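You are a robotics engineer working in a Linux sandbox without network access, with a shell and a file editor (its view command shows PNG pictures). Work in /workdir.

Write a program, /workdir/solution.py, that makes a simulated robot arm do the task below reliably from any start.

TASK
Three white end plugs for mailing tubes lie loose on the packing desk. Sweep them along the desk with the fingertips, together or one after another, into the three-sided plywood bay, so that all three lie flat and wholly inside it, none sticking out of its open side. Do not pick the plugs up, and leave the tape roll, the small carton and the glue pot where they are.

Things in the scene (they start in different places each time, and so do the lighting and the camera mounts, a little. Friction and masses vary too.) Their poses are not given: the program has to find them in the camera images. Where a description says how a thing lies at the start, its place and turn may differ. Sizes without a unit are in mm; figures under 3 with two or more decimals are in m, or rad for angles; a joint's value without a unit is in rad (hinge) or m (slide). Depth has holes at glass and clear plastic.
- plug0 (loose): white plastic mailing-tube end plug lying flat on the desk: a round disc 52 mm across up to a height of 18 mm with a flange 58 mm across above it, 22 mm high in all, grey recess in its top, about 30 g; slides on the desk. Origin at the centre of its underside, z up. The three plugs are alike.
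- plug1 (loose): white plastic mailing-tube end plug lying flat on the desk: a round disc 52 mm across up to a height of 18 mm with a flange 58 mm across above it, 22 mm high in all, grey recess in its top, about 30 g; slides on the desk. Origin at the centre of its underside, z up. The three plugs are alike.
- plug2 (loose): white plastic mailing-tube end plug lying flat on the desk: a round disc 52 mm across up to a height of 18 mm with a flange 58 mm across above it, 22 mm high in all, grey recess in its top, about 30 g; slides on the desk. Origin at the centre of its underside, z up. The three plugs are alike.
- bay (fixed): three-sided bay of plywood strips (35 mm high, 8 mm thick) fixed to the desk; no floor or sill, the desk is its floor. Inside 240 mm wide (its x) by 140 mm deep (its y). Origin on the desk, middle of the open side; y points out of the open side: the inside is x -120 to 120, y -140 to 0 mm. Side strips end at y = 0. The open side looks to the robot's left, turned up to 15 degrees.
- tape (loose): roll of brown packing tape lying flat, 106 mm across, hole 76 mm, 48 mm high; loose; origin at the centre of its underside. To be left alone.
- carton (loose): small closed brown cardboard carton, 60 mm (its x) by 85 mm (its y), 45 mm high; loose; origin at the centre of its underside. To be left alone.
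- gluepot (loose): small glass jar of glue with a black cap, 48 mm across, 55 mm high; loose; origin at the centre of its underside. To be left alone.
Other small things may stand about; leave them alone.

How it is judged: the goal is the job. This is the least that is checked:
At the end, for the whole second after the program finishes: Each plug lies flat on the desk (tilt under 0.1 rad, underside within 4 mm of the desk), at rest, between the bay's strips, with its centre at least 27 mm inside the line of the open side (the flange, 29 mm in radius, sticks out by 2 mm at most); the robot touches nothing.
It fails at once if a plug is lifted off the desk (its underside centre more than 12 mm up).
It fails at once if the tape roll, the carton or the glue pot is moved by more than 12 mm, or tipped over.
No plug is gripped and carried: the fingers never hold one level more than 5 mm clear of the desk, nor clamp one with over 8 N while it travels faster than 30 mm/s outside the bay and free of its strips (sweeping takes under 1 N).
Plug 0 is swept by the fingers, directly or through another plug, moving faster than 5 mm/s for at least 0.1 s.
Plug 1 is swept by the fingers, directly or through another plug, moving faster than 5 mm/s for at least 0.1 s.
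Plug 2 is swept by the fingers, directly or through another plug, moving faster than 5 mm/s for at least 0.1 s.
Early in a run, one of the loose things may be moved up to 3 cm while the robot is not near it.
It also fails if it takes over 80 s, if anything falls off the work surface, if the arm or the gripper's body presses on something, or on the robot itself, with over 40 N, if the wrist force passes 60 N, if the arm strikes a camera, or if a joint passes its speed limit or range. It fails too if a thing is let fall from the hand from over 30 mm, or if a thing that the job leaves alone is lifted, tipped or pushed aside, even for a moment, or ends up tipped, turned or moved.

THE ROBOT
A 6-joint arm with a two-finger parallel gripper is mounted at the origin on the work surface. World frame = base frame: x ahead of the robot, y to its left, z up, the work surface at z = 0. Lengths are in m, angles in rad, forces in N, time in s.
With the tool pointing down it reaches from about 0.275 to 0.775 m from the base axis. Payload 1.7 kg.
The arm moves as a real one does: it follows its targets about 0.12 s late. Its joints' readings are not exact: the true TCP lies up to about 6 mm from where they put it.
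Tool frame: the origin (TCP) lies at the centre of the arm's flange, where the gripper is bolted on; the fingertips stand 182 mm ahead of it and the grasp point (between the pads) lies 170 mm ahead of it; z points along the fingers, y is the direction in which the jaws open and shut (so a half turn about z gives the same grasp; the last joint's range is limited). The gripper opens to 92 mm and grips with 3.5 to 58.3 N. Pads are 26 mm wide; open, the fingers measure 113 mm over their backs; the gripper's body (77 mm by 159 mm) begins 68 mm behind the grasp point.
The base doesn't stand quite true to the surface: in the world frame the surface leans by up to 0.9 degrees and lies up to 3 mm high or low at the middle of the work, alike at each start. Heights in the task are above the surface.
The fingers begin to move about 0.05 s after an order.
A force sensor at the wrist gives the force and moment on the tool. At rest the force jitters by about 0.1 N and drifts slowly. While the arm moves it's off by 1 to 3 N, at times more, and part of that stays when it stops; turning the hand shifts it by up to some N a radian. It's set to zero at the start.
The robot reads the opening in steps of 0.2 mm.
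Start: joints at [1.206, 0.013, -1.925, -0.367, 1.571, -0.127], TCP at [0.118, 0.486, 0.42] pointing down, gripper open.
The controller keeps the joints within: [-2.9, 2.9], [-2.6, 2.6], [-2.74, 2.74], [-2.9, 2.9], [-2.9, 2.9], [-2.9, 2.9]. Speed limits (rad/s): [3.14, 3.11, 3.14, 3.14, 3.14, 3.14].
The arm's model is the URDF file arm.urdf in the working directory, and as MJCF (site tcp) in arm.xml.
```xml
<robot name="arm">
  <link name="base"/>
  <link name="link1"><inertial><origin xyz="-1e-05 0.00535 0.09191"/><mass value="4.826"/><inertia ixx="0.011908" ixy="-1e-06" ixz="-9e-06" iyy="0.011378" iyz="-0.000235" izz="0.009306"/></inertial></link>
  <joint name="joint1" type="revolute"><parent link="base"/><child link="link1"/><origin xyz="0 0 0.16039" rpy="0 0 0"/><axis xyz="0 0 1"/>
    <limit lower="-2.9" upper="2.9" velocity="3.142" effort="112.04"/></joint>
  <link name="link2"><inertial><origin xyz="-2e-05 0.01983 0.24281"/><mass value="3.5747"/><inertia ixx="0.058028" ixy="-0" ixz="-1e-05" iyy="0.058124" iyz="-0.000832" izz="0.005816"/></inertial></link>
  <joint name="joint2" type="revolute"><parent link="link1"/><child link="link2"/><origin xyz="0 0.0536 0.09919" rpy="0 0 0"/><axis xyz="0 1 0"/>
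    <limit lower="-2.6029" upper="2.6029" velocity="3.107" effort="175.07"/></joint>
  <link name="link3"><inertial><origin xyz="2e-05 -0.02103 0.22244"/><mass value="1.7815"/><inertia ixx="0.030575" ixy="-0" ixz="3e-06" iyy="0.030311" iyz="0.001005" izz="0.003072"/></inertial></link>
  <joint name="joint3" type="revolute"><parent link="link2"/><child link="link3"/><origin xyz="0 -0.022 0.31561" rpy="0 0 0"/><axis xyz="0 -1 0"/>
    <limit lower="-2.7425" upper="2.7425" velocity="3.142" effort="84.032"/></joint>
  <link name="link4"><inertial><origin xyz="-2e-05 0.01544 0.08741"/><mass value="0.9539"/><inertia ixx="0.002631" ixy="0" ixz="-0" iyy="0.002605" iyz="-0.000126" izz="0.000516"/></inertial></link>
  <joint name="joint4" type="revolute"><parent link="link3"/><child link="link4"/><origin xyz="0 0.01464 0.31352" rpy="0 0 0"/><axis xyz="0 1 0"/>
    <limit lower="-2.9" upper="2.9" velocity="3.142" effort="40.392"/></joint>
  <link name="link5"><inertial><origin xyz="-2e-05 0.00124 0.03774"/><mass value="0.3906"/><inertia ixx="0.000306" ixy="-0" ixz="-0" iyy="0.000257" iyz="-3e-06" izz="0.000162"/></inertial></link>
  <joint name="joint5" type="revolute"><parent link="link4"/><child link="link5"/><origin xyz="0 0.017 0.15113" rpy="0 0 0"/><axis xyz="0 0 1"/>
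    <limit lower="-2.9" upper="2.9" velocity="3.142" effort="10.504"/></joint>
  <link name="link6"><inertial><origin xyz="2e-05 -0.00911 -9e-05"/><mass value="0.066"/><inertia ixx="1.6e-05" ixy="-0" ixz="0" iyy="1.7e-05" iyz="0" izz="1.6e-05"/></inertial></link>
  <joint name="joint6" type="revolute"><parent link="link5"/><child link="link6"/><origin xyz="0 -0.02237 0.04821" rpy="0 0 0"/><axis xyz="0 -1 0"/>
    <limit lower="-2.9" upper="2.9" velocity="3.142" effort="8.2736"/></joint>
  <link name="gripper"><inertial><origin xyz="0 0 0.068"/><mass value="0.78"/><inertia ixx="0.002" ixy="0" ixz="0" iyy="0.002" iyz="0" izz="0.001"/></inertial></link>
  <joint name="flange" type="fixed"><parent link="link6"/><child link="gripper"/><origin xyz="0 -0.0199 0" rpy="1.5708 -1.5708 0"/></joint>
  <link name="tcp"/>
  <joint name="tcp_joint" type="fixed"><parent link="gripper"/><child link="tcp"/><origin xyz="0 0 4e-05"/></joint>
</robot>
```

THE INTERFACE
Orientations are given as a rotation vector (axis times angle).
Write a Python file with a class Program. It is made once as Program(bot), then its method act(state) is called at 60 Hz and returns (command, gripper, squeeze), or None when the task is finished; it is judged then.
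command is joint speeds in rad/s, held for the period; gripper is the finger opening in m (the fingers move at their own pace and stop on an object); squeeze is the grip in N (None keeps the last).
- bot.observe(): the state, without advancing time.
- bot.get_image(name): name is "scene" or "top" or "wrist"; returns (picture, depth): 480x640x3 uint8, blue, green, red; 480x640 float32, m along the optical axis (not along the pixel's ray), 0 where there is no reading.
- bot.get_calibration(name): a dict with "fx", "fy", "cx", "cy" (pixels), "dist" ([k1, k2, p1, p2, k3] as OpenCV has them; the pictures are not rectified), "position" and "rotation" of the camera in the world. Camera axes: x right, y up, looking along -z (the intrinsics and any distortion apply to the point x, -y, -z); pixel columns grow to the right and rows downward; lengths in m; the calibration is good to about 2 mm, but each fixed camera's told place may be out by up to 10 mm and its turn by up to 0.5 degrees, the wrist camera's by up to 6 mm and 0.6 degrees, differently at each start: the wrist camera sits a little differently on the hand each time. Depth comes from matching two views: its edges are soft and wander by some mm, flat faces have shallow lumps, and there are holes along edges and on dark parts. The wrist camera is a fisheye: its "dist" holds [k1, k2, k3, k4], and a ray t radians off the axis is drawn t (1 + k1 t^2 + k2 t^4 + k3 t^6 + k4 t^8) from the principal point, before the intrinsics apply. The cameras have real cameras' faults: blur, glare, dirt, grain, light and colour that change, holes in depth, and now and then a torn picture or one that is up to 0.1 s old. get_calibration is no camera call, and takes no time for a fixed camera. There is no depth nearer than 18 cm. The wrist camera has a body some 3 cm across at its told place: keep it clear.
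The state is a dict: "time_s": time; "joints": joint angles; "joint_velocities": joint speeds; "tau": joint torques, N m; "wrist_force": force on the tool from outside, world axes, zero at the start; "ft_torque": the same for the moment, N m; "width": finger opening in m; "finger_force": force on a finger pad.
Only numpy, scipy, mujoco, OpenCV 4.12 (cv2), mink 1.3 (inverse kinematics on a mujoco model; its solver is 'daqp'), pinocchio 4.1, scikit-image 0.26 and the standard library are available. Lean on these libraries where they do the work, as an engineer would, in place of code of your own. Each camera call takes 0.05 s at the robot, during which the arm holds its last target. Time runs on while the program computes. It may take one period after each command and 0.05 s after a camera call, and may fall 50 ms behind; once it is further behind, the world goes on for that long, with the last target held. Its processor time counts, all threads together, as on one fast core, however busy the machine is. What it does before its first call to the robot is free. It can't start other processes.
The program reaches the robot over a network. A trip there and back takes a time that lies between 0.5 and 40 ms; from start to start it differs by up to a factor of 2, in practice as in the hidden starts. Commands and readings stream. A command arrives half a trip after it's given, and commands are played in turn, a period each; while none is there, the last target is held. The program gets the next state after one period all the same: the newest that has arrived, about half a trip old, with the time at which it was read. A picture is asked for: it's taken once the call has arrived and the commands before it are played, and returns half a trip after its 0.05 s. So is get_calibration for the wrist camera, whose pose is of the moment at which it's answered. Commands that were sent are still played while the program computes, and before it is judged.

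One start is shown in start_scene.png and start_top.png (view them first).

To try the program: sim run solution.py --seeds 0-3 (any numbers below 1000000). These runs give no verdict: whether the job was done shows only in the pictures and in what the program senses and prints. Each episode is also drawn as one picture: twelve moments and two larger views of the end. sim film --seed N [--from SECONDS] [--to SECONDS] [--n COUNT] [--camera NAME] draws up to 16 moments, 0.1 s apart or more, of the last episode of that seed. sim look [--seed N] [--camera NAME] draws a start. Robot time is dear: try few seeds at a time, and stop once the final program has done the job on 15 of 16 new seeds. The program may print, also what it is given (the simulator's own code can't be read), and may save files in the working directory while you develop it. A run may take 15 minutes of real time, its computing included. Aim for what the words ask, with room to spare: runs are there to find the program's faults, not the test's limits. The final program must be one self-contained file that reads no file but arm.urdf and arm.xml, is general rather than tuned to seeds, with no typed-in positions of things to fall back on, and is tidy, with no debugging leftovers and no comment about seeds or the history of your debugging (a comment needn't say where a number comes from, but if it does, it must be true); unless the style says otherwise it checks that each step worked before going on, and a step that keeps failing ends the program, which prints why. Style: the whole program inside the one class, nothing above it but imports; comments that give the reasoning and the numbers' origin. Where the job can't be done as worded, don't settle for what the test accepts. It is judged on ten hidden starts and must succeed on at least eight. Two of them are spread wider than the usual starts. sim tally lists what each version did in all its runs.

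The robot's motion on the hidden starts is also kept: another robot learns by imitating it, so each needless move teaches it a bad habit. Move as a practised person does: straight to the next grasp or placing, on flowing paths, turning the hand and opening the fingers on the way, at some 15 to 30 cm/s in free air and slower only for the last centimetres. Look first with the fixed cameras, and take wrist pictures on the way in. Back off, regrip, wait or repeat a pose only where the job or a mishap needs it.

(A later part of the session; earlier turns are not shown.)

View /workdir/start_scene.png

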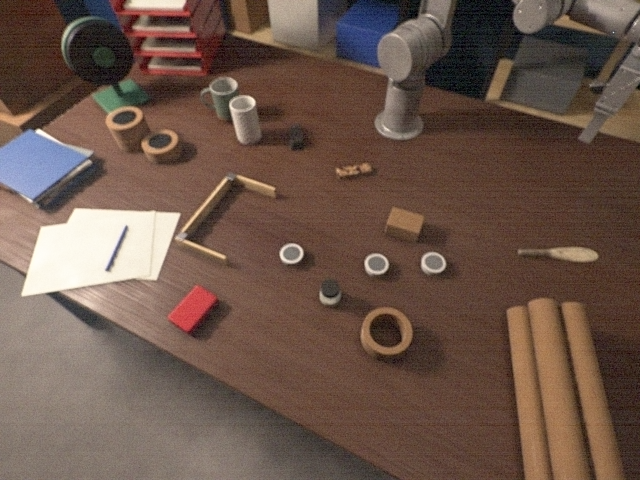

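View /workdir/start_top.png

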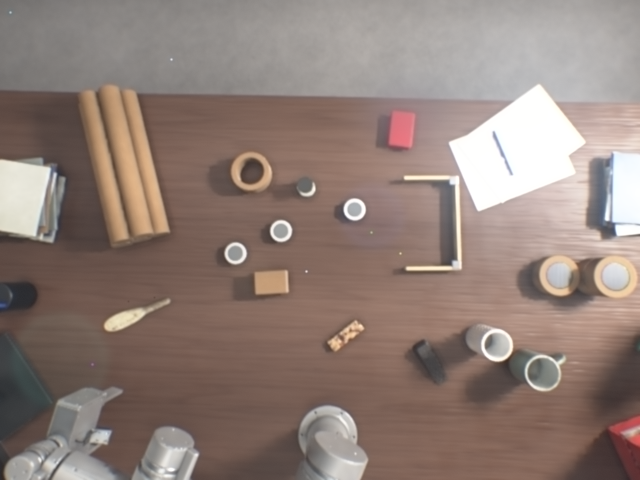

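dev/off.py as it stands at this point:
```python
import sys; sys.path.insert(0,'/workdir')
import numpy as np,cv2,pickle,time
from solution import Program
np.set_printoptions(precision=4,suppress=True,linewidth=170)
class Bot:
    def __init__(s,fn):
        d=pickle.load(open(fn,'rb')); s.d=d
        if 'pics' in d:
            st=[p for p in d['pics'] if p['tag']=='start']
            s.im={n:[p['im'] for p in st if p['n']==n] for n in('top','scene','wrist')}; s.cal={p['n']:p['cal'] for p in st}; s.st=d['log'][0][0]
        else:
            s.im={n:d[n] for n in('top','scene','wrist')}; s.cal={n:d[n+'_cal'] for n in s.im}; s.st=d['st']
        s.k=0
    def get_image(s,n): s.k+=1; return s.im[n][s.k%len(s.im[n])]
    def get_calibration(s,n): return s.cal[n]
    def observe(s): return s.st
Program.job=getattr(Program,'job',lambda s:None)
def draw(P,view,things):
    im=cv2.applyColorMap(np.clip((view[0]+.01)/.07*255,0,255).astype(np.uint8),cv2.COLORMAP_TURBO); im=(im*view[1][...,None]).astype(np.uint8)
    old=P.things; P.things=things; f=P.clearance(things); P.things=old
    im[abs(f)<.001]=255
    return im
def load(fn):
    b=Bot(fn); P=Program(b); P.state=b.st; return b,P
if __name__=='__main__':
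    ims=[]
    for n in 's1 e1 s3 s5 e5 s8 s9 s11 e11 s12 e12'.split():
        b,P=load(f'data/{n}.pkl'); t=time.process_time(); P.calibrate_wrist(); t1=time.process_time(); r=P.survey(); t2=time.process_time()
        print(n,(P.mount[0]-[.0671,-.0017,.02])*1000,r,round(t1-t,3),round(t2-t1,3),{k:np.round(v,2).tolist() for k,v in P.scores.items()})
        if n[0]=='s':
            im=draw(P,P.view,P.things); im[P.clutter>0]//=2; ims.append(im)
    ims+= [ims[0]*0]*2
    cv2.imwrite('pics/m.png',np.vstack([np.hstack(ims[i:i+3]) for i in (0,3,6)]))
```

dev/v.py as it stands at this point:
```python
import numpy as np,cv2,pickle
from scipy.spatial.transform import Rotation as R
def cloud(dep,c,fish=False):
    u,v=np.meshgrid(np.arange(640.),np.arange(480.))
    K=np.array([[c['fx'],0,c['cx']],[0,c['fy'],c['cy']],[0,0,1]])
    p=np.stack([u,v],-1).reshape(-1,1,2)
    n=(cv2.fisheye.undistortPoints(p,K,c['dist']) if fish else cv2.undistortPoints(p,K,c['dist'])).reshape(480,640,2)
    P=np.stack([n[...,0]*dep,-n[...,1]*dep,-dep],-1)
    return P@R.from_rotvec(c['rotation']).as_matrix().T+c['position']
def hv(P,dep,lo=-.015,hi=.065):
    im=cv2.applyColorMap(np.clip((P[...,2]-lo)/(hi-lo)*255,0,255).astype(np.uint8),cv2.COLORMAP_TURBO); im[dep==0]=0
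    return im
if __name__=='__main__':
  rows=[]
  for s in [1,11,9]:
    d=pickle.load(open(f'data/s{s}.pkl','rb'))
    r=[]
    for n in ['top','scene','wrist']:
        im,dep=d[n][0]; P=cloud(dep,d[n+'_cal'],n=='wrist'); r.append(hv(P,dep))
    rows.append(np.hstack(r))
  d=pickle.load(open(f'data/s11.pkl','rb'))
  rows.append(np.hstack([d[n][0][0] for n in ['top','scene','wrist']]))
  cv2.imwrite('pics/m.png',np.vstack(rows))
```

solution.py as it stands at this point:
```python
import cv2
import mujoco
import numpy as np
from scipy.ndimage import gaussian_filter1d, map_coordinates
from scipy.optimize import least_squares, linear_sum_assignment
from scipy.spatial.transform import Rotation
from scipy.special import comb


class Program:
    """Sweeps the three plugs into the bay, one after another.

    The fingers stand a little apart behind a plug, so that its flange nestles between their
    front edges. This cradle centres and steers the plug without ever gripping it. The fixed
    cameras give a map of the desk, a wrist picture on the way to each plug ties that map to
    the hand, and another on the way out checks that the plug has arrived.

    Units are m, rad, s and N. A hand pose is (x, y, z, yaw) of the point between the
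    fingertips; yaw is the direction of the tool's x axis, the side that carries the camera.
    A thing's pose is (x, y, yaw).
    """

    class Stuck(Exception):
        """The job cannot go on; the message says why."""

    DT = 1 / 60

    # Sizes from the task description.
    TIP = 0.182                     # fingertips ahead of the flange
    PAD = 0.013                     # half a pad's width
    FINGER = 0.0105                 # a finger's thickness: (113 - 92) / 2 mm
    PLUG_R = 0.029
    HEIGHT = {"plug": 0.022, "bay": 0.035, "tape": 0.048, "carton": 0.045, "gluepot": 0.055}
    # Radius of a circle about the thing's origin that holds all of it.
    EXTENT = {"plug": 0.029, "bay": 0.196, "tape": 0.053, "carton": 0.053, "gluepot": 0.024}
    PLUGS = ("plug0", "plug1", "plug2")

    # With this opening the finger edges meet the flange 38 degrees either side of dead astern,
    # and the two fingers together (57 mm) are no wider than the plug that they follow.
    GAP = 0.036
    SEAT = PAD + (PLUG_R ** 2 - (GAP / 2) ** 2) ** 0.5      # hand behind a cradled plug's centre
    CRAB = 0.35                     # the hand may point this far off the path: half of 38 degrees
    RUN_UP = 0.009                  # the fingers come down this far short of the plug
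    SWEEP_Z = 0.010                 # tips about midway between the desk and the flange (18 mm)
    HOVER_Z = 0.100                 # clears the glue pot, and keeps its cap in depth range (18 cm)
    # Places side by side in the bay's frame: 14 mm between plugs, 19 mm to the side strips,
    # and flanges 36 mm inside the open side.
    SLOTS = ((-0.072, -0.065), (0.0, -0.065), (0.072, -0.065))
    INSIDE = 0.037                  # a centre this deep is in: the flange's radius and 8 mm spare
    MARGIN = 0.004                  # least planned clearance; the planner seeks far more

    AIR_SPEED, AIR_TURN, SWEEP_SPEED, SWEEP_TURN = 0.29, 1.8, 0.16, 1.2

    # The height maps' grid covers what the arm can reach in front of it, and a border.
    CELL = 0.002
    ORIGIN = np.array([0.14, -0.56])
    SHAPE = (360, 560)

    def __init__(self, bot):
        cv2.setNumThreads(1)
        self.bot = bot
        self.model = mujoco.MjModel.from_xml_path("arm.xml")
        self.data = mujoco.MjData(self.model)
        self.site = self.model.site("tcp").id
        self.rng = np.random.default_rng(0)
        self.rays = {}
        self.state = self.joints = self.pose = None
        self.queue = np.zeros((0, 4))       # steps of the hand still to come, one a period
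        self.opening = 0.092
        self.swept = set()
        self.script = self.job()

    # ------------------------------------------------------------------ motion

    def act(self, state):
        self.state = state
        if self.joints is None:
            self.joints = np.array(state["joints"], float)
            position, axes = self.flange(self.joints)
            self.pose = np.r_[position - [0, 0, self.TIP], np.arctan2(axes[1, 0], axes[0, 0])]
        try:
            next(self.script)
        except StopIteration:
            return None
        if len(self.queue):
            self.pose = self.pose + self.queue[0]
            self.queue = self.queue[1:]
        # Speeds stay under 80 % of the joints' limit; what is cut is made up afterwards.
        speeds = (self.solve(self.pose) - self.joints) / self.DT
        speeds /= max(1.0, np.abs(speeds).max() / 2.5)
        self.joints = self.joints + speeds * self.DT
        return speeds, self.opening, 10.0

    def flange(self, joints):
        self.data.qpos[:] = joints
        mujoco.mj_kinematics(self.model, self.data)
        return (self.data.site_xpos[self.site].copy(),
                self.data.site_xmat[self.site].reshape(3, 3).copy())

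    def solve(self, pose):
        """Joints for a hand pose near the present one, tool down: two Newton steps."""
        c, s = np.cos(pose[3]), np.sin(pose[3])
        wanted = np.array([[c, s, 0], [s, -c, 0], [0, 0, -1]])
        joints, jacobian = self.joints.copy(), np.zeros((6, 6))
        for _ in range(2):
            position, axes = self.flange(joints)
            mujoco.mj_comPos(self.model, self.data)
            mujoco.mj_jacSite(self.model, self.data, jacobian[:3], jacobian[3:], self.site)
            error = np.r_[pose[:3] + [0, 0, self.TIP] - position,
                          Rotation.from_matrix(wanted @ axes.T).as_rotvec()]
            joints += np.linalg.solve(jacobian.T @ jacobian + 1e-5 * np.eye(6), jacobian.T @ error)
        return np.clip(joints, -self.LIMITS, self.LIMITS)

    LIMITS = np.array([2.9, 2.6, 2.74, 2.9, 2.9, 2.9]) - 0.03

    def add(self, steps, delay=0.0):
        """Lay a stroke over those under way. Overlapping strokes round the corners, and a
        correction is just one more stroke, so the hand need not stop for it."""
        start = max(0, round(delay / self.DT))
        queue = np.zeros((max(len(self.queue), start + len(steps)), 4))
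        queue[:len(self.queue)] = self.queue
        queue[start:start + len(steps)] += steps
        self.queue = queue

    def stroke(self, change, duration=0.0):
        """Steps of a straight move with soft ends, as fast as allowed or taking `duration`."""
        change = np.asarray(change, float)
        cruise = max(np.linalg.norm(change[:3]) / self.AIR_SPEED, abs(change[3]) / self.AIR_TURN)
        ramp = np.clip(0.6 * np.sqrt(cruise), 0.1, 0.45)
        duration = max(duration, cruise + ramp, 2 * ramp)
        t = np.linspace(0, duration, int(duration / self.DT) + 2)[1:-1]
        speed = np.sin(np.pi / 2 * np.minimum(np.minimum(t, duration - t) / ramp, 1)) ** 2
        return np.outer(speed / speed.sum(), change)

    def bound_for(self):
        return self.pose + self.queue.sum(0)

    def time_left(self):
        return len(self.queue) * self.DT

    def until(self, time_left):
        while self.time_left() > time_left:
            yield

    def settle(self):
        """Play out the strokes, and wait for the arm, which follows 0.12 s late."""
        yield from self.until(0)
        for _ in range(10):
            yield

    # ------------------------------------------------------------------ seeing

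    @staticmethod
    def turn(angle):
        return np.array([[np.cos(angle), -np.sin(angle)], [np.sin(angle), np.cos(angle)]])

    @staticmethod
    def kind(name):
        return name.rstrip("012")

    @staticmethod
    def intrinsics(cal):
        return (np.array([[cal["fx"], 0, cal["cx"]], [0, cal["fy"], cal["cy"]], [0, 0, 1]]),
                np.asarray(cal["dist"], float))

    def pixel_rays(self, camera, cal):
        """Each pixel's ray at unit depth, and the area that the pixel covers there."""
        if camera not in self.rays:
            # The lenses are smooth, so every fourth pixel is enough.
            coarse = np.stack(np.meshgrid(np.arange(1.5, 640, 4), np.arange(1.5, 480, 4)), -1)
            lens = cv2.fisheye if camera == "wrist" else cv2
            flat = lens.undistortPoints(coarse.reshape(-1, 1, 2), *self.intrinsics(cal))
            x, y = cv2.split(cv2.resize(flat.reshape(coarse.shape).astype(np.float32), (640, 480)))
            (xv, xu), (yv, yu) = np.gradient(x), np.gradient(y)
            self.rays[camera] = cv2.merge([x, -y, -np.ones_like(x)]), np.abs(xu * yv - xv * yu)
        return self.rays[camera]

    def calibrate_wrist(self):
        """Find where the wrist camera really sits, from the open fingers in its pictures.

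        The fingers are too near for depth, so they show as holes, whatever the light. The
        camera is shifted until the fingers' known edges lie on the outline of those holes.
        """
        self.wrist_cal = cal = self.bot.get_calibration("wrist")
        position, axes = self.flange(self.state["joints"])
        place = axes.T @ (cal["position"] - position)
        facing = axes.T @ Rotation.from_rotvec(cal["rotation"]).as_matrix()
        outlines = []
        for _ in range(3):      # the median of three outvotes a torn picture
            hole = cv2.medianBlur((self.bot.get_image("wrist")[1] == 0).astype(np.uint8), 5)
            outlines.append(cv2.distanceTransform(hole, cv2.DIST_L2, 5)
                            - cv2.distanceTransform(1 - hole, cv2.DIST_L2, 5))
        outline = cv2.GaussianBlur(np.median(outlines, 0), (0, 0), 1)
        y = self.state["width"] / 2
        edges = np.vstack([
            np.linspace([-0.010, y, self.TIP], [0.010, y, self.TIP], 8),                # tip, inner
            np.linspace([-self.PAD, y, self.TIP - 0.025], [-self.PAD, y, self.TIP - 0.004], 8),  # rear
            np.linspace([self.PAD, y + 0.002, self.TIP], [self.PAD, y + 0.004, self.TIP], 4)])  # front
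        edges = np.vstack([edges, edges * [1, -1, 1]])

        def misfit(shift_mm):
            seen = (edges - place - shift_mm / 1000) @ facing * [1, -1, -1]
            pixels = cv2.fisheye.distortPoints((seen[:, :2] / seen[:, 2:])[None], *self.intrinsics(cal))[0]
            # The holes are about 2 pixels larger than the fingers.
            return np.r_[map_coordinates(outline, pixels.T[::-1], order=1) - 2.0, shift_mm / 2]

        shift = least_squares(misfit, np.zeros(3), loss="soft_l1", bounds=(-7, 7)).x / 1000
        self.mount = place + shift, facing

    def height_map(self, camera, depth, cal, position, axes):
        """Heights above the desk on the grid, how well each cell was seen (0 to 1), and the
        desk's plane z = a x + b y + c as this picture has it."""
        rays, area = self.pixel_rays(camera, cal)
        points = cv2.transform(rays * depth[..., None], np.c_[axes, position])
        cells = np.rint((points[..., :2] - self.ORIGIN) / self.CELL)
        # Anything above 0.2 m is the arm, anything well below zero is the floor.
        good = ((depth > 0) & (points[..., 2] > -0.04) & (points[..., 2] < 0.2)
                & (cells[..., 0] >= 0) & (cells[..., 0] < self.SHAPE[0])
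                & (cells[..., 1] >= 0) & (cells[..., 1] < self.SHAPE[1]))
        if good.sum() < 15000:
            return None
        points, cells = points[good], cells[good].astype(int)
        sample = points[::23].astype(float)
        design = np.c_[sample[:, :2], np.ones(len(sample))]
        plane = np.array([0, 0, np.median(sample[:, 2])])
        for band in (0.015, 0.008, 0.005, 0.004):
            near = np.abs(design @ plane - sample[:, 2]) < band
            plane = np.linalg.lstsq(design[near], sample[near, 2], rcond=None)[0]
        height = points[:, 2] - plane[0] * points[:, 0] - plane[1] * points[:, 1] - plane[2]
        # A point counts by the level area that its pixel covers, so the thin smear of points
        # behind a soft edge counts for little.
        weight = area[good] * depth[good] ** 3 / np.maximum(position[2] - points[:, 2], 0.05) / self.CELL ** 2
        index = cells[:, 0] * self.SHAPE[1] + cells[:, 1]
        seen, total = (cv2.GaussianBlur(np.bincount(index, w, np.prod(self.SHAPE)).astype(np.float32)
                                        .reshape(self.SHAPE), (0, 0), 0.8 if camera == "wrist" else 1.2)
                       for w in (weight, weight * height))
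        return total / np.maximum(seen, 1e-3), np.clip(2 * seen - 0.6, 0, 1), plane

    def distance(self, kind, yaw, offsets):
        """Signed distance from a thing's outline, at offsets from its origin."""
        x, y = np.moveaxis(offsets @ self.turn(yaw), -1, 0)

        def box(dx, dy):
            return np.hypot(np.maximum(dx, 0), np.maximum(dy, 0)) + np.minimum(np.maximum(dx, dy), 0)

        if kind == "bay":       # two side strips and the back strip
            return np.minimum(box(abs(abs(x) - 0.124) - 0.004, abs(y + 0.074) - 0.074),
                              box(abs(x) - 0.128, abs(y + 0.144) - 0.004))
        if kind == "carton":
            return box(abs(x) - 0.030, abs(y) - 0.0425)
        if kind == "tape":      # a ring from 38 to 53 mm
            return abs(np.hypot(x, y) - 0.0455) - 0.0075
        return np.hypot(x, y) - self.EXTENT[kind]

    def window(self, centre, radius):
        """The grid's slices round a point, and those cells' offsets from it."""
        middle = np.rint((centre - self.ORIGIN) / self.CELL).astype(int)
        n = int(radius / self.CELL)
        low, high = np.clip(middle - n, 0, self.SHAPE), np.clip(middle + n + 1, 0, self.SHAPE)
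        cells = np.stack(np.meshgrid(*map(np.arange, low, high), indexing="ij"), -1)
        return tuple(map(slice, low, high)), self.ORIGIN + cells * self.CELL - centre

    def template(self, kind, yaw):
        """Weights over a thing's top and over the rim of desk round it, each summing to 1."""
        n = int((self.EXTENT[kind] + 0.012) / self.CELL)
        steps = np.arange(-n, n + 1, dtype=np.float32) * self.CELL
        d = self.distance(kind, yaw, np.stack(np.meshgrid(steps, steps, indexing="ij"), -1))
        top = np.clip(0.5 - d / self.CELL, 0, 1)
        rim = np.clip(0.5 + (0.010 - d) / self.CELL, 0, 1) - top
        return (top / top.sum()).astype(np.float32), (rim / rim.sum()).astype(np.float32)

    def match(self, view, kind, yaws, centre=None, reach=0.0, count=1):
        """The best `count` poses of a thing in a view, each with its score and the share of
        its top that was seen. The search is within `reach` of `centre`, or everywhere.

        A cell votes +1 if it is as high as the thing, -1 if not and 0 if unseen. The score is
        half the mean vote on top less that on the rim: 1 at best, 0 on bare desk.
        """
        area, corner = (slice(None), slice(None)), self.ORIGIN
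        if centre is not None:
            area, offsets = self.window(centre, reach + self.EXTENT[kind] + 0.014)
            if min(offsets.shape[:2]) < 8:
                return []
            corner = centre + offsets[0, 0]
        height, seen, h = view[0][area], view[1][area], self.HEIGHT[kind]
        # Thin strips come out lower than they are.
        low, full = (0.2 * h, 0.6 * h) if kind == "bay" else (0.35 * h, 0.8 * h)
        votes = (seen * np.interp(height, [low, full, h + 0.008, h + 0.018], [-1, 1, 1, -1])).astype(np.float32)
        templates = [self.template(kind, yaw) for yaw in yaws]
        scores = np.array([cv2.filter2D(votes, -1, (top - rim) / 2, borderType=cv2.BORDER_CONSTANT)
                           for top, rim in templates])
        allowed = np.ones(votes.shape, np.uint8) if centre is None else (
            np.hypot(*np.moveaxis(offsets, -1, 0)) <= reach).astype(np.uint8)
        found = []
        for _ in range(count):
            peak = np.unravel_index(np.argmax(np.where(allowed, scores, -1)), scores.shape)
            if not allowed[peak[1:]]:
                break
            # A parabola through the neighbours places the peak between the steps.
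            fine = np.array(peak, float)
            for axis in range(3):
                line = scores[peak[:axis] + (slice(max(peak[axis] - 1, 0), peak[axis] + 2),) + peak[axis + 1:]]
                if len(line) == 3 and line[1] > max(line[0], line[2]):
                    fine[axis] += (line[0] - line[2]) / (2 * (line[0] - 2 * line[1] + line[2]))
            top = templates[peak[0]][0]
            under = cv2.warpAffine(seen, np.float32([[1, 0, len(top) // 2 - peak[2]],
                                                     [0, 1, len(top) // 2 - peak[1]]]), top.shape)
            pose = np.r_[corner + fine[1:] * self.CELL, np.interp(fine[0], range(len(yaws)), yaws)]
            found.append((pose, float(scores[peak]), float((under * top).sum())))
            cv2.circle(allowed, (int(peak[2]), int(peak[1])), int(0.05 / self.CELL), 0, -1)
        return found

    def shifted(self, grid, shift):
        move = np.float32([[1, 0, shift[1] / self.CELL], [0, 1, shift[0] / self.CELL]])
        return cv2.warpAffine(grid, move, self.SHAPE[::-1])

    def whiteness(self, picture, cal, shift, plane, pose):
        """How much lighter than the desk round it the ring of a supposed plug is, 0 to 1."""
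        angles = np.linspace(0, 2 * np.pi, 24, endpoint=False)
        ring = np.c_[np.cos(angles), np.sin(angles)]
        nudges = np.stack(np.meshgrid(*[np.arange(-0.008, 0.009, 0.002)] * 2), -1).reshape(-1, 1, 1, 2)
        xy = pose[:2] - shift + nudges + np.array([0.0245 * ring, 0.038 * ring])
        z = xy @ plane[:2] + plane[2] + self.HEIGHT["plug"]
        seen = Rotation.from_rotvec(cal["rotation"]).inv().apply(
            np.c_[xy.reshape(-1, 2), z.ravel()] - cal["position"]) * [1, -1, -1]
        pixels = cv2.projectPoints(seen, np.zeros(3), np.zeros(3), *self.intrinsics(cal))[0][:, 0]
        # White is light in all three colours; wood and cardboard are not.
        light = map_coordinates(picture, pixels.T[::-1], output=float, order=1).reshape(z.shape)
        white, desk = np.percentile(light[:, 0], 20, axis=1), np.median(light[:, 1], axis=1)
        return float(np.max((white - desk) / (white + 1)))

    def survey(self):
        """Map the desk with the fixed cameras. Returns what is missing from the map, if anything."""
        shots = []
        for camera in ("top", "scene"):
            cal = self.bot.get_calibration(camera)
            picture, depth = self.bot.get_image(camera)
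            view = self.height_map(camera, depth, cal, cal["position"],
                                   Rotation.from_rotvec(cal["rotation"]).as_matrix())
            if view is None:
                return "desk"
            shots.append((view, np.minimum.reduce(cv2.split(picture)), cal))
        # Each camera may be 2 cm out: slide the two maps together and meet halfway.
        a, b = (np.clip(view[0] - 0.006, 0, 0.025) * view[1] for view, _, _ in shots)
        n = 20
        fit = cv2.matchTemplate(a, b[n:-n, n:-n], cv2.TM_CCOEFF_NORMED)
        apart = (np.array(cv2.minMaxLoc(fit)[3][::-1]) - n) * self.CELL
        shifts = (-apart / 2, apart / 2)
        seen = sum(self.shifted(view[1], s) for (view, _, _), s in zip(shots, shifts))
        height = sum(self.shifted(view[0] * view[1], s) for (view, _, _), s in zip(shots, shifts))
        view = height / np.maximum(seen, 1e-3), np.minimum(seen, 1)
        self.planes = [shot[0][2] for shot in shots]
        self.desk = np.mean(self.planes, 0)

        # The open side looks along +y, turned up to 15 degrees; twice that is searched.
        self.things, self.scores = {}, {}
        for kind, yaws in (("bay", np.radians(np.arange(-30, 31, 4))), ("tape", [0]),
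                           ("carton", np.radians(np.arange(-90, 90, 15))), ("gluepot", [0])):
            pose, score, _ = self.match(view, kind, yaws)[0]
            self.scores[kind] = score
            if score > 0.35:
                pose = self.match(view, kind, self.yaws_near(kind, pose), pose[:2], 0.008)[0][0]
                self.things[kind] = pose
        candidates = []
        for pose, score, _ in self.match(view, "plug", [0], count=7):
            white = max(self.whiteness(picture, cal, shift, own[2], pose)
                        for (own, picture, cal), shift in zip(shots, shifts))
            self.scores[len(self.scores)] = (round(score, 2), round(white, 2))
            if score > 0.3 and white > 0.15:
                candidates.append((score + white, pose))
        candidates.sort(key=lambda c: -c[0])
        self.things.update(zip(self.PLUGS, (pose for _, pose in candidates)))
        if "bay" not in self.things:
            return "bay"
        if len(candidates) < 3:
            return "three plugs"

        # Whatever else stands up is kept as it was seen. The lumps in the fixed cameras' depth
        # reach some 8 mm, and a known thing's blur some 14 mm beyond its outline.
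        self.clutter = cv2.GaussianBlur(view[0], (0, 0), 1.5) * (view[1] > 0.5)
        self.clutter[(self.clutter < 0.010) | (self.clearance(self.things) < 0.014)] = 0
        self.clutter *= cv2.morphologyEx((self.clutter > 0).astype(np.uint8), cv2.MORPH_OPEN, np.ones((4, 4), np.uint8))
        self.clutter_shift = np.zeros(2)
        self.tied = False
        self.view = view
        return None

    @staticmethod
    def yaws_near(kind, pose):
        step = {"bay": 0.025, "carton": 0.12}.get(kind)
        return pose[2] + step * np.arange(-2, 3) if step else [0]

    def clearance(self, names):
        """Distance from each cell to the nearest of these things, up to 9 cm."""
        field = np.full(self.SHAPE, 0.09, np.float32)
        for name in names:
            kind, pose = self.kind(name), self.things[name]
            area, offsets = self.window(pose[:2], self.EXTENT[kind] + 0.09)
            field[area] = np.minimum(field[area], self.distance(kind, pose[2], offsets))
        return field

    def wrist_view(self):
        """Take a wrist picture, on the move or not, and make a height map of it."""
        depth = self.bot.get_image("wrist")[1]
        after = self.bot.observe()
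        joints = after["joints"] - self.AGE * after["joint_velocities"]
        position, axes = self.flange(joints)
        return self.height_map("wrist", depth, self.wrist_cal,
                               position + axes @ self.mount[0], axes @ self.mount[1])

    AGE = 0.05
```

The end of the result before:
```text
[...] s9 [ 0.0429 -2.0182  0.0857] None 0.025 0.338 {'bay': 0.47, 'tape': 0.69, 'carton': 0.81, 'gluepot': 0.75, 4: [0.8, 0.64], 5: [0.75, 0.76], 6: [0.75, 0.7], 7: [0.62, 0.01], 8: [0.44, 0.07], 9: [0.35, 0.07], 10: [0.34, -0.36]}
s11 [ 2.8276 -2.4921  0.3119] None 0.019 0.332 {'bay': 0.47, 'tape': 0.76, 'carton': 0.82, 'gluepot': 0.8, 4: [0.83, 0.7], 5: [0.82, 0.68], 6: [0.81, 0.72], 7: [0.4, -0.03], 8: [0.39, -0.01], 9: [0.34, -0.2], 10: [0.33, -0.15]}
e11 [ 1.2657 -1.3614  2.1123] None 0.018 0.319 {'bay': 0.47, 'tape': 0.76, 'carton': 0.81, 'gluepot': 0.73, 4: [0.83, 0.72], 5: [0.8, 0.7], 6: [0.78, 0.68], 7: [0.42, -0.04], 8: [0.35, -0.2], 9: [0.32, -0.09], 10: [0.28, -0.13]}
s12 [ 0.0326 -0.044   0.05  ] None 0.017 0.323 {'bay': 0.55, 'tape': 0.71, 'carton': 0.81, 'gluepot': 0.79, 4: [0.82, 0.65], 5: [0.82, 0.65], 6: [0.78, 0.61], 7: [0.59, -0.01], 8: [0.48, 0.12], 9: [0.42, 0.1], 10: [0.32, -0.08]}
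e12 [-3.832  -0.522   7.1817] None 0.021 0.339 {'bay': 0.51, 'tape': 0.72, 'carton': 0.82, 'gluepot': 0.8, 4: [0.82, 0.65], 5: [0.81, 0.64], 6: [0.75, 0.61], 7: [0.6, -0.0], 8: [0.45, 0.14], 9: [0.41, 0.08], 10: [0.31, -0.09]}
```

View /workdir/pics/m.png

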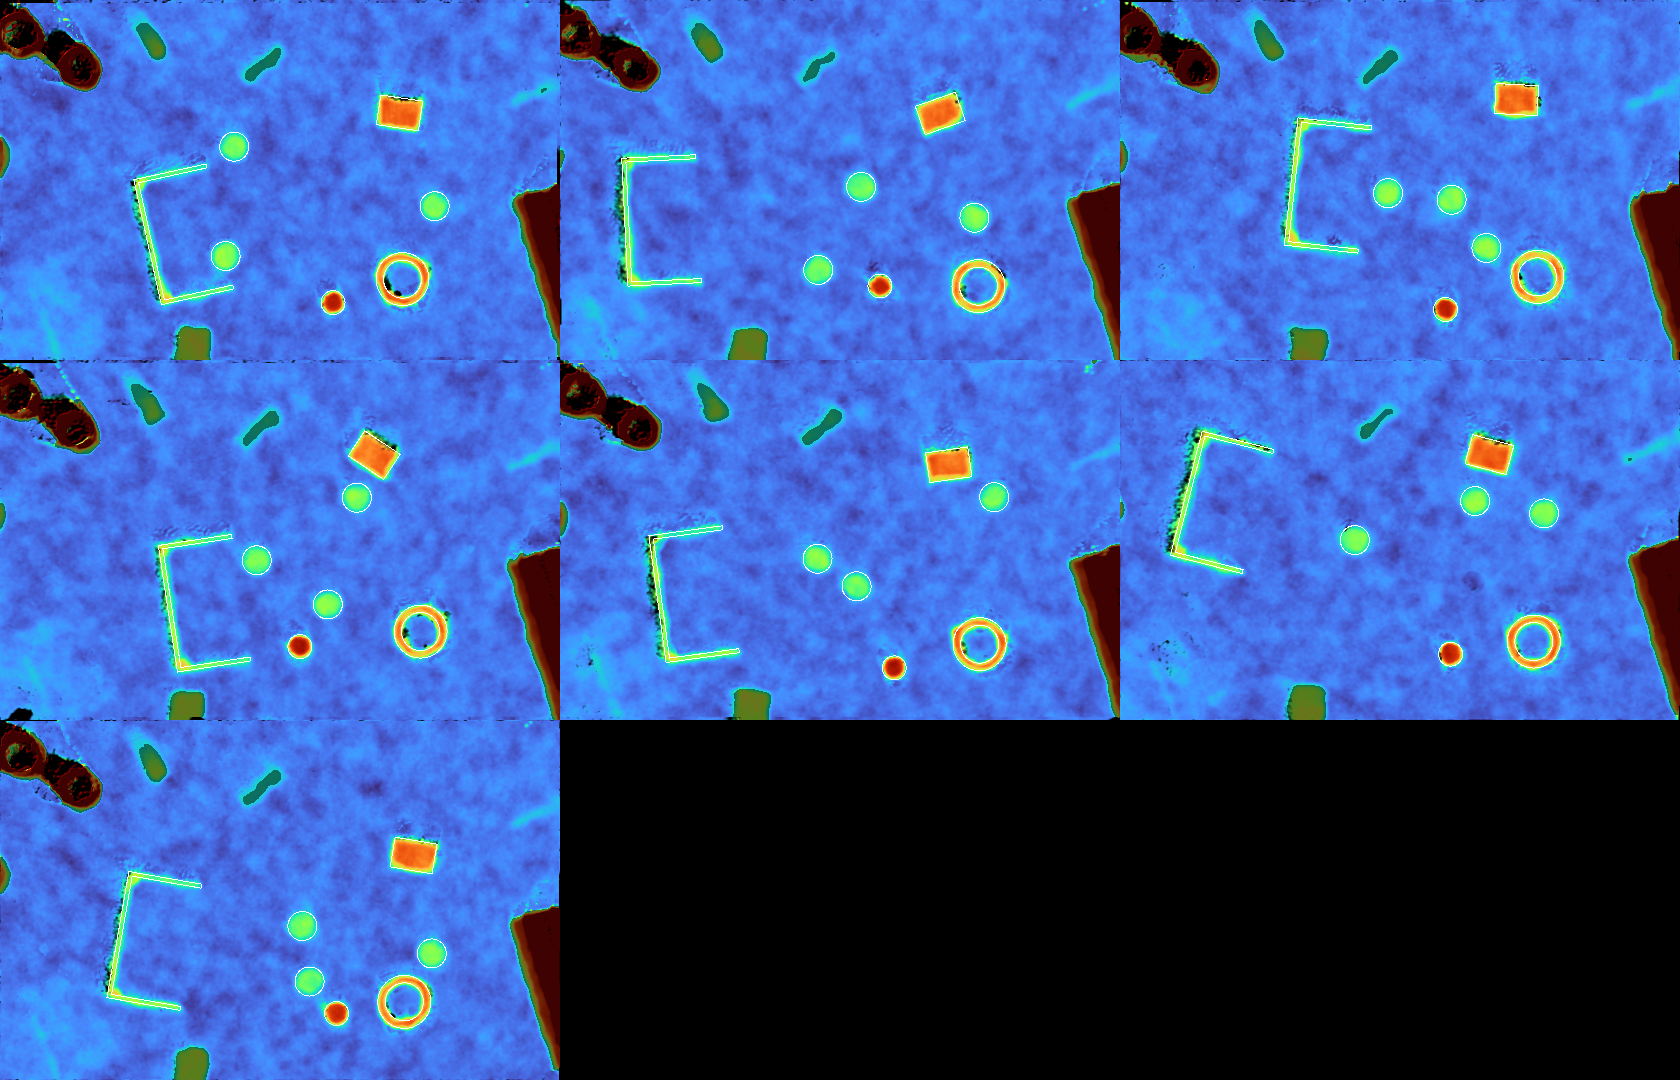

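```bash
cd /workdir; sed -i 's/np.median(outlines, 0), (0, 0), 1)/np.median(outlines, 0).astype(float), (0, 0), 1)/; s/ORIGIN = np.array(\[0.14, -0.56\])/ORIGIN = np.array([0.12, -0.66])/; s/SHAPE = (360, 560)/SHAPE = (370, 580)/' solution.py
cat > dev/off2.py <<'E'
from off import *
from scipy.spatial.transform import Rotation as R
for n in 's1 e1 s3 s5 e5 s8 s9 s11 e11 s12 e12'.split():
    b,P=load(f'data/{n}.pkl'); P.calibrate_wrist(); print(n,(P.mount[0]-[.0671,-.0017,.02])*1000)
ims=[]
for n in 'e1 e5 e11 e12'.split():
    b,P=load(f'data/{n}.pkl'); P.calibrate_wrist(); P.survey(); print(n,'touch',b.d['touch'],P.desk)
    for p in b.d['pics']:
        if p['n']!='wrist' or p['tag'] in('start','low'): continue
        b.im['wrist']=[p['im']]; b.st=p['b']; P.AGE=.05
        t=time.process_time(); v=P.wrist_view(); t1=time.process_time()
        if v is None: print('none'); continue
        vel=(P.flange(p['b']['joints']+.001*p['b']['joint_velocities'])[0]-P.flange(p['b']['joints'])[0])*1000
        o='';th={}
        for k,pose in P.things.items():
            m=P.match(v,P.kind(k),P.yaws_near(k,pose),pose[:2],.045 if k!='bay' else .025)
            if m and m[0][2]>.4: o+=f" {k[:2]}{k[-1]}({(m[0][0][0]-pose[0])*1e3:.1f},{(m[0][0][1]-pose[1])*1e3:.1f}|{m[0][1]:.2f},{m[0][2]:.2f})"; th[k]=m[0][0]
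        t2=time.process_time()
        print(p['tag'][0],vel.round(2),'z%.1f'%((v[2]@np.r_[b.d['touch'][:2],1]-b.d['touch'][2])*1e3),'%d+%dms'%((t1-t)*1e3,(t2-t1)*1e3),o)
        if p['tag']=='still': ims.append(draw(P,v,th))
cv2.imwrite('pics/m.png',np.vstack([np.hstack(ims[i:i+3]) for i in (0,3,6,9)]))
E
python dev/off2.py
```

View /workdir/pics/m.png

```text
s1 [-0.0918  2.8933  5.3059]
e1 [-0.1714  2.7022  7.1894]
s3 [-2.5522 -1.108   7.0298]
s5 [-6.9598 -2.7729  2.7554]
e5 [-6.3404 -2.4584  1.9102]
s8 [-0.3562  0.725   4.8387]
s9 [-2.8642 -3.5003  5.9452]
s11 [ 2.0646 -2.764   3.3313]
e11 [ 2.7556 -2.6511  3.1178]
s12 [-3.3757 -0.5027  7.05  ]
e12 [-3.8725 -0.5642  7.1853]
e1 touch [0.5169 0.0933 0.0036] [-0.0095  0.011  -0.0021]
m [ 0.22 -0.15 -0.1 ] z-9.0 18+42ms  bay(-1.6,-10.2|0.19,0.54) can(4.1,-8.0|0.70,0.94) pl0(7.5,-10.8|0.73,0.90) pl1(-1.6,-15.6|0.50,0.72) pl2(-0.0,-9.6|0.59,0.80)
m [ 0.14 -0.09 -0.05] z-8.1 15+41ms  tae(4.2,-10.9|0.48,0.76) can(6.4,-7.0|0.64,0.93) pl0(9.0,-6.4|0.73,0.87) pl2(1.3,-9.1|0.59,0.79)
m [ 0.05 -0.03 -0.02] z-7.7 14+40ms  tae(4.5,-8.8|0.48,0.77) can(6.5,-9.0|0.68,0.93) glt(3.7,-8.6|0.60,0.76) pl0(9.4,-6.4|0.60,0.86)
s [ 0. -0. -0.] z-7.6 14+41ms  tae(4.2,-7.9|0.49,0.79) can(6.7,-9.1|0.68,0.93) glt(4.6,-7.3|0.63,0.77) pl0(13.6,-5.7|0.43,0.61)
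m [-0.   -0.16  0.01] z-7.4 16+42ms  tae(4.1,-7.2|0.49,0.75) can(6.6,-8.5|0.69,0.94) glt(5.0,-6.9|0.63,0.76)
m [-0.   -0.26  0.  ] z-7.0 13+40ms  tae(4.2,-9.2|0.32,0.43) glt(4.5,-9.6|0.62,0.76) pl1(8.7,-12.5|0.64,0.84) pl2(-4.0,-29.2|0.67,0.89)
m [-0.   -0.23  0.  ] z-6.7 13+40ms  bay(1.4,-7.7|0.30,0.53) glt(4.1,-7.0|0.61,0.74) pl1(7.9,-9.1|0.67,0.89) pl2(-5.1,-27.2|0.74,0.90)
s [ 0. -0. -0.] z-6.7 17+42ms  bay(1.6,-5.0|0.52,0.88) pl1(8.5,-7.7|0.69,0.89) pl2(-5.8,-25.1|0.81,0.95)
s [0. 0. 0.] z-7.0 17+41ms  bay(2.3,-7.2|0.19,0.40) glt(4.2,-6.0|0.62,0.72) pl1(7.9,-9.4|0.67,0.85) pl2(-4.6,-26.1|0.68,0.90)
m [ 0.   -0.   -0.08] z-6.3 14+42ms  glt(5.1,-6.0|0.62,0.75) pl1(9.3,-9.7|0.67,0.86) pl2(-3.8,-25.5|0.69,0.93)
m [-0.    0.   -0.17] z-6.1 14+39ms  glt(4.6,-6.5|0.62,0.73) pl1(7.4,-8.9|0.62,0.79) pl2(-4.2,-25.4|0.57,0.68)
e5 touch [0.3883 0.0672 0.0039] [-0.0109  0.0035  0.0064]
m [ 0.21 -0.14 -0.09] z-4.3 16+39ms  bay(-7.0,0.8|0.33,0.87) can(-2.0,1.6|0.70,0.94) pl0(-2.0,-9.1|0.65,0.83) pl1(-2.1,-4.7|0.65,0.85) pl2(-7.1,-6.1|0.62,0.85)
m [ 0.15 -0.1  -0.06] z-4.0 13+40ms  tae(-0.6,-4.9|0.49,0.75) can(0.2,3.4|0.63,0.92) pl0(0.8,-4.4|0.68,0.87) pl1(18.1,-16.7|0.69,0.87) pl2(-5.9,-3.4|0.59,0.75)
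m [ 0.05 -0.03 -0.02] z-4.1 14+40ms  tae(-0.2,-4.6|0.51,0.81) can(1.3,1.7|0.65,0.95) glt(-1.7,-5.4|0.63,0.77) pl0(1.8,-3.8|0.70,0.88) pl1(20.1,-17.0|0.71,0.87) pl2(-3.8,-2.7|0.64,0.88)
s [ 0. -0. -0.] z-3.8 12+40ms  tae(-1.2,-1.7|0.49,0.79) can(0.5,1.4|0.67,0.92) glt(-2.1,-2.4|0.60,0.73) pl0(1.4,-1.4|0.69,0.87) pl1(20.4,-15.3|0.71,0.89) pl2(-2.6,-2.2|0.67,0.90)
m [-0.   -0.15  0.01] z-3.8 14+41ms  tae(-0.7,-1.0|0.39,0.56) can(0.5,2.1|0.65,0.92) glt(-0.8,-1.1|0.61,0.74) pl0(1.5,-1.3|0.70,0.87) pl1(21.2,-15.2|0.73,0.88) pl2(-1.8,-2.9|0.65,0.86)
m [-0.   -0.27  0.  ] z-3.6 18+46ms  bay(1.4,17.7|0.20,0.49) glt(-0.8,-1.3|0.62,0.73) pl0(1.3,-0.3|0.67,0.87) pl1(21.5,-13.3|0.80,0.91) pl2(-0.7,-3.8|0.72,0.90)
m [-0.   -0.22  0.  ] z-3.5 17+43ms  bay(0.4,1.2|0.44,0.80) glt(-0.7,-4.9|0.61,0.72) pl1(24.6,-15.4|0.54,0.75) pl2(-0.4,-5.1|0.82,0.94)
s [ 0.  0. -0.] z-3.8 15+42ms  bay(-1.1,3.6|0.48,0.78) pl2(0.1,-0.1|0.68,0.76)
s [-0.  0. -0.] z-3.5 14+43ms  bay(-1.6,4.8|0.46,0.90) glt(-0.1,-2.9|0.55,0.67) pl1(21.4,-13.1|0.68,0.87) pl2(1.5,-2.6|0.69,0.83)
m [ 0.    0.   -0.08] z-2.6 15+40ms  bay(-1.1,4.0|0.46,0.81) glt(-0.2,-2.3|0.58,0.72) pl1(22.1,-13.0|0.67,0.89) pl2(1.5,-2.1|0.70,0.86)
m [-0.   -0.   -0.17] z-2.9 13+39ms  glt(1.5,-3.0|0.56,0.70) pl1(23.4,-11.9|0.66,0.84) pl2(1.4,-1.8|0.69,0.88)
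e11 touch [0.5706 0.07   0.0032] [-0.0128  0.0036  0.0043]
m [ 0.22 -0.15 -0.1 ] z-5.3 17+46ms  bay(-1.0,-4.1|0.23,0.71) can(9.5,2.4|0.71,0.93) pl0(7.9,-3.1|0.71,0.86) pl1(13.8,-2.8|0.83,0.92) pl2(4.7,-4.5|0.59,0.77)
m [ 0.15 -0.1  -0.06] z-6.5 14+41ms  tae(9.7,-2.4|0.50,0.81) can(11.3,4.5|0.69,0.94) pl0(7.3,-0.7|0.80,0.93) pl1(17.8,-19.5|0.85,0.96)
m [ 0.05 -0.03 -0.02] z-6.7 18+40ms  tae(9.4,0.0|0.52,0.82) can(12.3,5.8|0.68,0.96) glt(9.2,-0.3|0.61,0.76) pl0(8.2,1.7|0.82,0.95) pl1(18.3,-16.8|0.76,0.91)
s [ 0.  0. -0.] z-6.5 15+41ms  tae(9.7,1.2|0.49,0.78) can(12.2,5.8|0.67,0.92) glt(8.7,2.0|0.63,0.75) pl0(8.3,2.1|0.82,0.93) pl1(17.1,-16.8|0.69,0.82)
m [-0.   -0.16  0.01] z-6.5 17+46ms  tae(9.3,1.2|0.47,0.77) can(12.8,5.1|0.63,0.94) glt(9.0,2.0|0.63,0.78) pl0(7.9,2.4|0.83,0.94) pl1(18.6,-16.4|0.61,0.79) pl2(8.9,2.1|0.52,0.61)
m [-0.   -0.26  0.  ] z-6.0 13+42ms  can(11.7,-0.2|0.67,0.93) glt(9.1,-1.4|0.62,0.78) pl0(8.8,0.5|0.69,0.83) pl2(8.8,-1.6|0.69,0.87)
m [-0.   -0.23  0.  ] z-5.7 15+42ms  glt(8.7,1.3|0.62,0.75) pl2(9.1,0.0|0.81,0.91)
s [ 0. -0. -0.] z-5.7 13+42ms  pl2(9.3,3.8|0.85,0.95)
s [0. 0. 0.] z-5.2 14+42ms  glt(8.5,2.1|0.65,0.78) pl0(7.0,1.7|0.51,0.66) pl2(6.0,1.4|0.74,0.88)
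m [ 0.    0.   -0.08] z-4.1 15+39ms  glt(9.3,2.3|0.64,0.75) pl0(9.0,0.6|0.50,0.68) pl2(8.2,2.4|0.74,0.93)
m [-0.   -0.   -0.17] z-4.4 14+43ms  glt(9.3,2.1|0.66,0.77) pl0(5.1,1.9|0.35,0.41) pl2(7.5,1.6|0.72,0.89)
e12 touch [0.3836 0.0804 0.004 ] [-0.0032  0.0054 -0.0005]
m [ 0.22 -0.15 -0.1 ] z-6.5 16+41ms  bay(-4.2,1.3|0.14,0.77) can(-1.3,-3.6|0.71,0.96) pl0(2.4,-9.8|0.70,0.92) pl1(-3.9,-8.6|0.65,0.89)
m [ 0.14 -0.09 -0.05] z-5.7 13+39ms  tae(3.1,-8.7|0.46,0.76) can(0.4,-5.2|0.68,0.94) pl0(24.5,0.6|0.69,0.91) pl1(-2.9,-9.1|0.69,0.89) pl2(2.6,-8.8|0.66,0.87)
m [ 0.05 -0.03 -0.02] z-5.4 14+41ms  tae(3.0,-6.6|0.50,0.76) can(1.9,-3.2|0.56,0.71) glt(1.2,-4.9|0.62,0.77) pl0(23.5,3.5|0.69,0.89) pl1(-1.1,-7.0|0.69,0.88) pl2(4.6,-6.4|0.67,0.87)
s [ 0. -0. -0.] z-5.2 15+42ms  tae(2.2,-5.3|0.49,0.86) can(0.9,-3.8|0.60,0.76) glt(1.5,-5.1|0.62,0.75) pl0(23.0,4.4|0.68,0.90) pl1(-1.1,-6.6|0.69,0.87) pl2(3.8,-4.1|0.66,0.89)
m [-0.   -0.16  0.01] z-5.2 13+40ms  tae(2.4,-5.0|0.48,0.78) can(1.8,-3.9|0.49,0.57) glt(2.3,-3.5|0.63,0.81) pl0(24.2,2.7|0.47,0.59) pl1(-0.5,-6.8|0.71,0.88) pl2(5.1,-5.2|0.65,0.85)
m [-0.   -0.27  0.  ] z-4.9 17+40ms  glt(1.9,-3.1|0.64,0.78) pl1(0.7,-6.0|0.77,0.91) pl2(5.3,-4.5|0.69,0.89)
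m [-0.   -0.23  0.  ] z-4.7 15+46ms  bay(3.8,19.0|0.21,0.47) glt(2.4,-3.8|0.60,0.76) pl1(1.6,-4.1|0.76,0.90) pl2(5.3,-3.6|0.68,0.87)
s [ 0. -0. -0.] z-4.9 16+42ms  bay(2.2,-3.1|0.39,0.71) pl2(7.7,-4.8|0.56,0.81)
s [-0.  0. -0.] z-4.1 13+39ms  glt(2.8,-3.2|0.55,0.63) pl1(1.9,-4.7|0.70,0.91) pl2(7.4,-4.1|0.64,0.83)
m [ 0.    0.   -0.08] z-3.2 14+40ms  glt(3.5,-2.9|0.57,0.66) pl1(2.3,-4.7|0.70,0.92) pl2(6.5,-3.4|0.64,0.89)
m [-0.    0.   -0.17] z-3.3 13+39ms  glt(2.5,-3.1|0.55,0.73) pl1(1.9,-4.7|0.68,0.91) pl2(5.6,-4.3|0.65,0.90)
```

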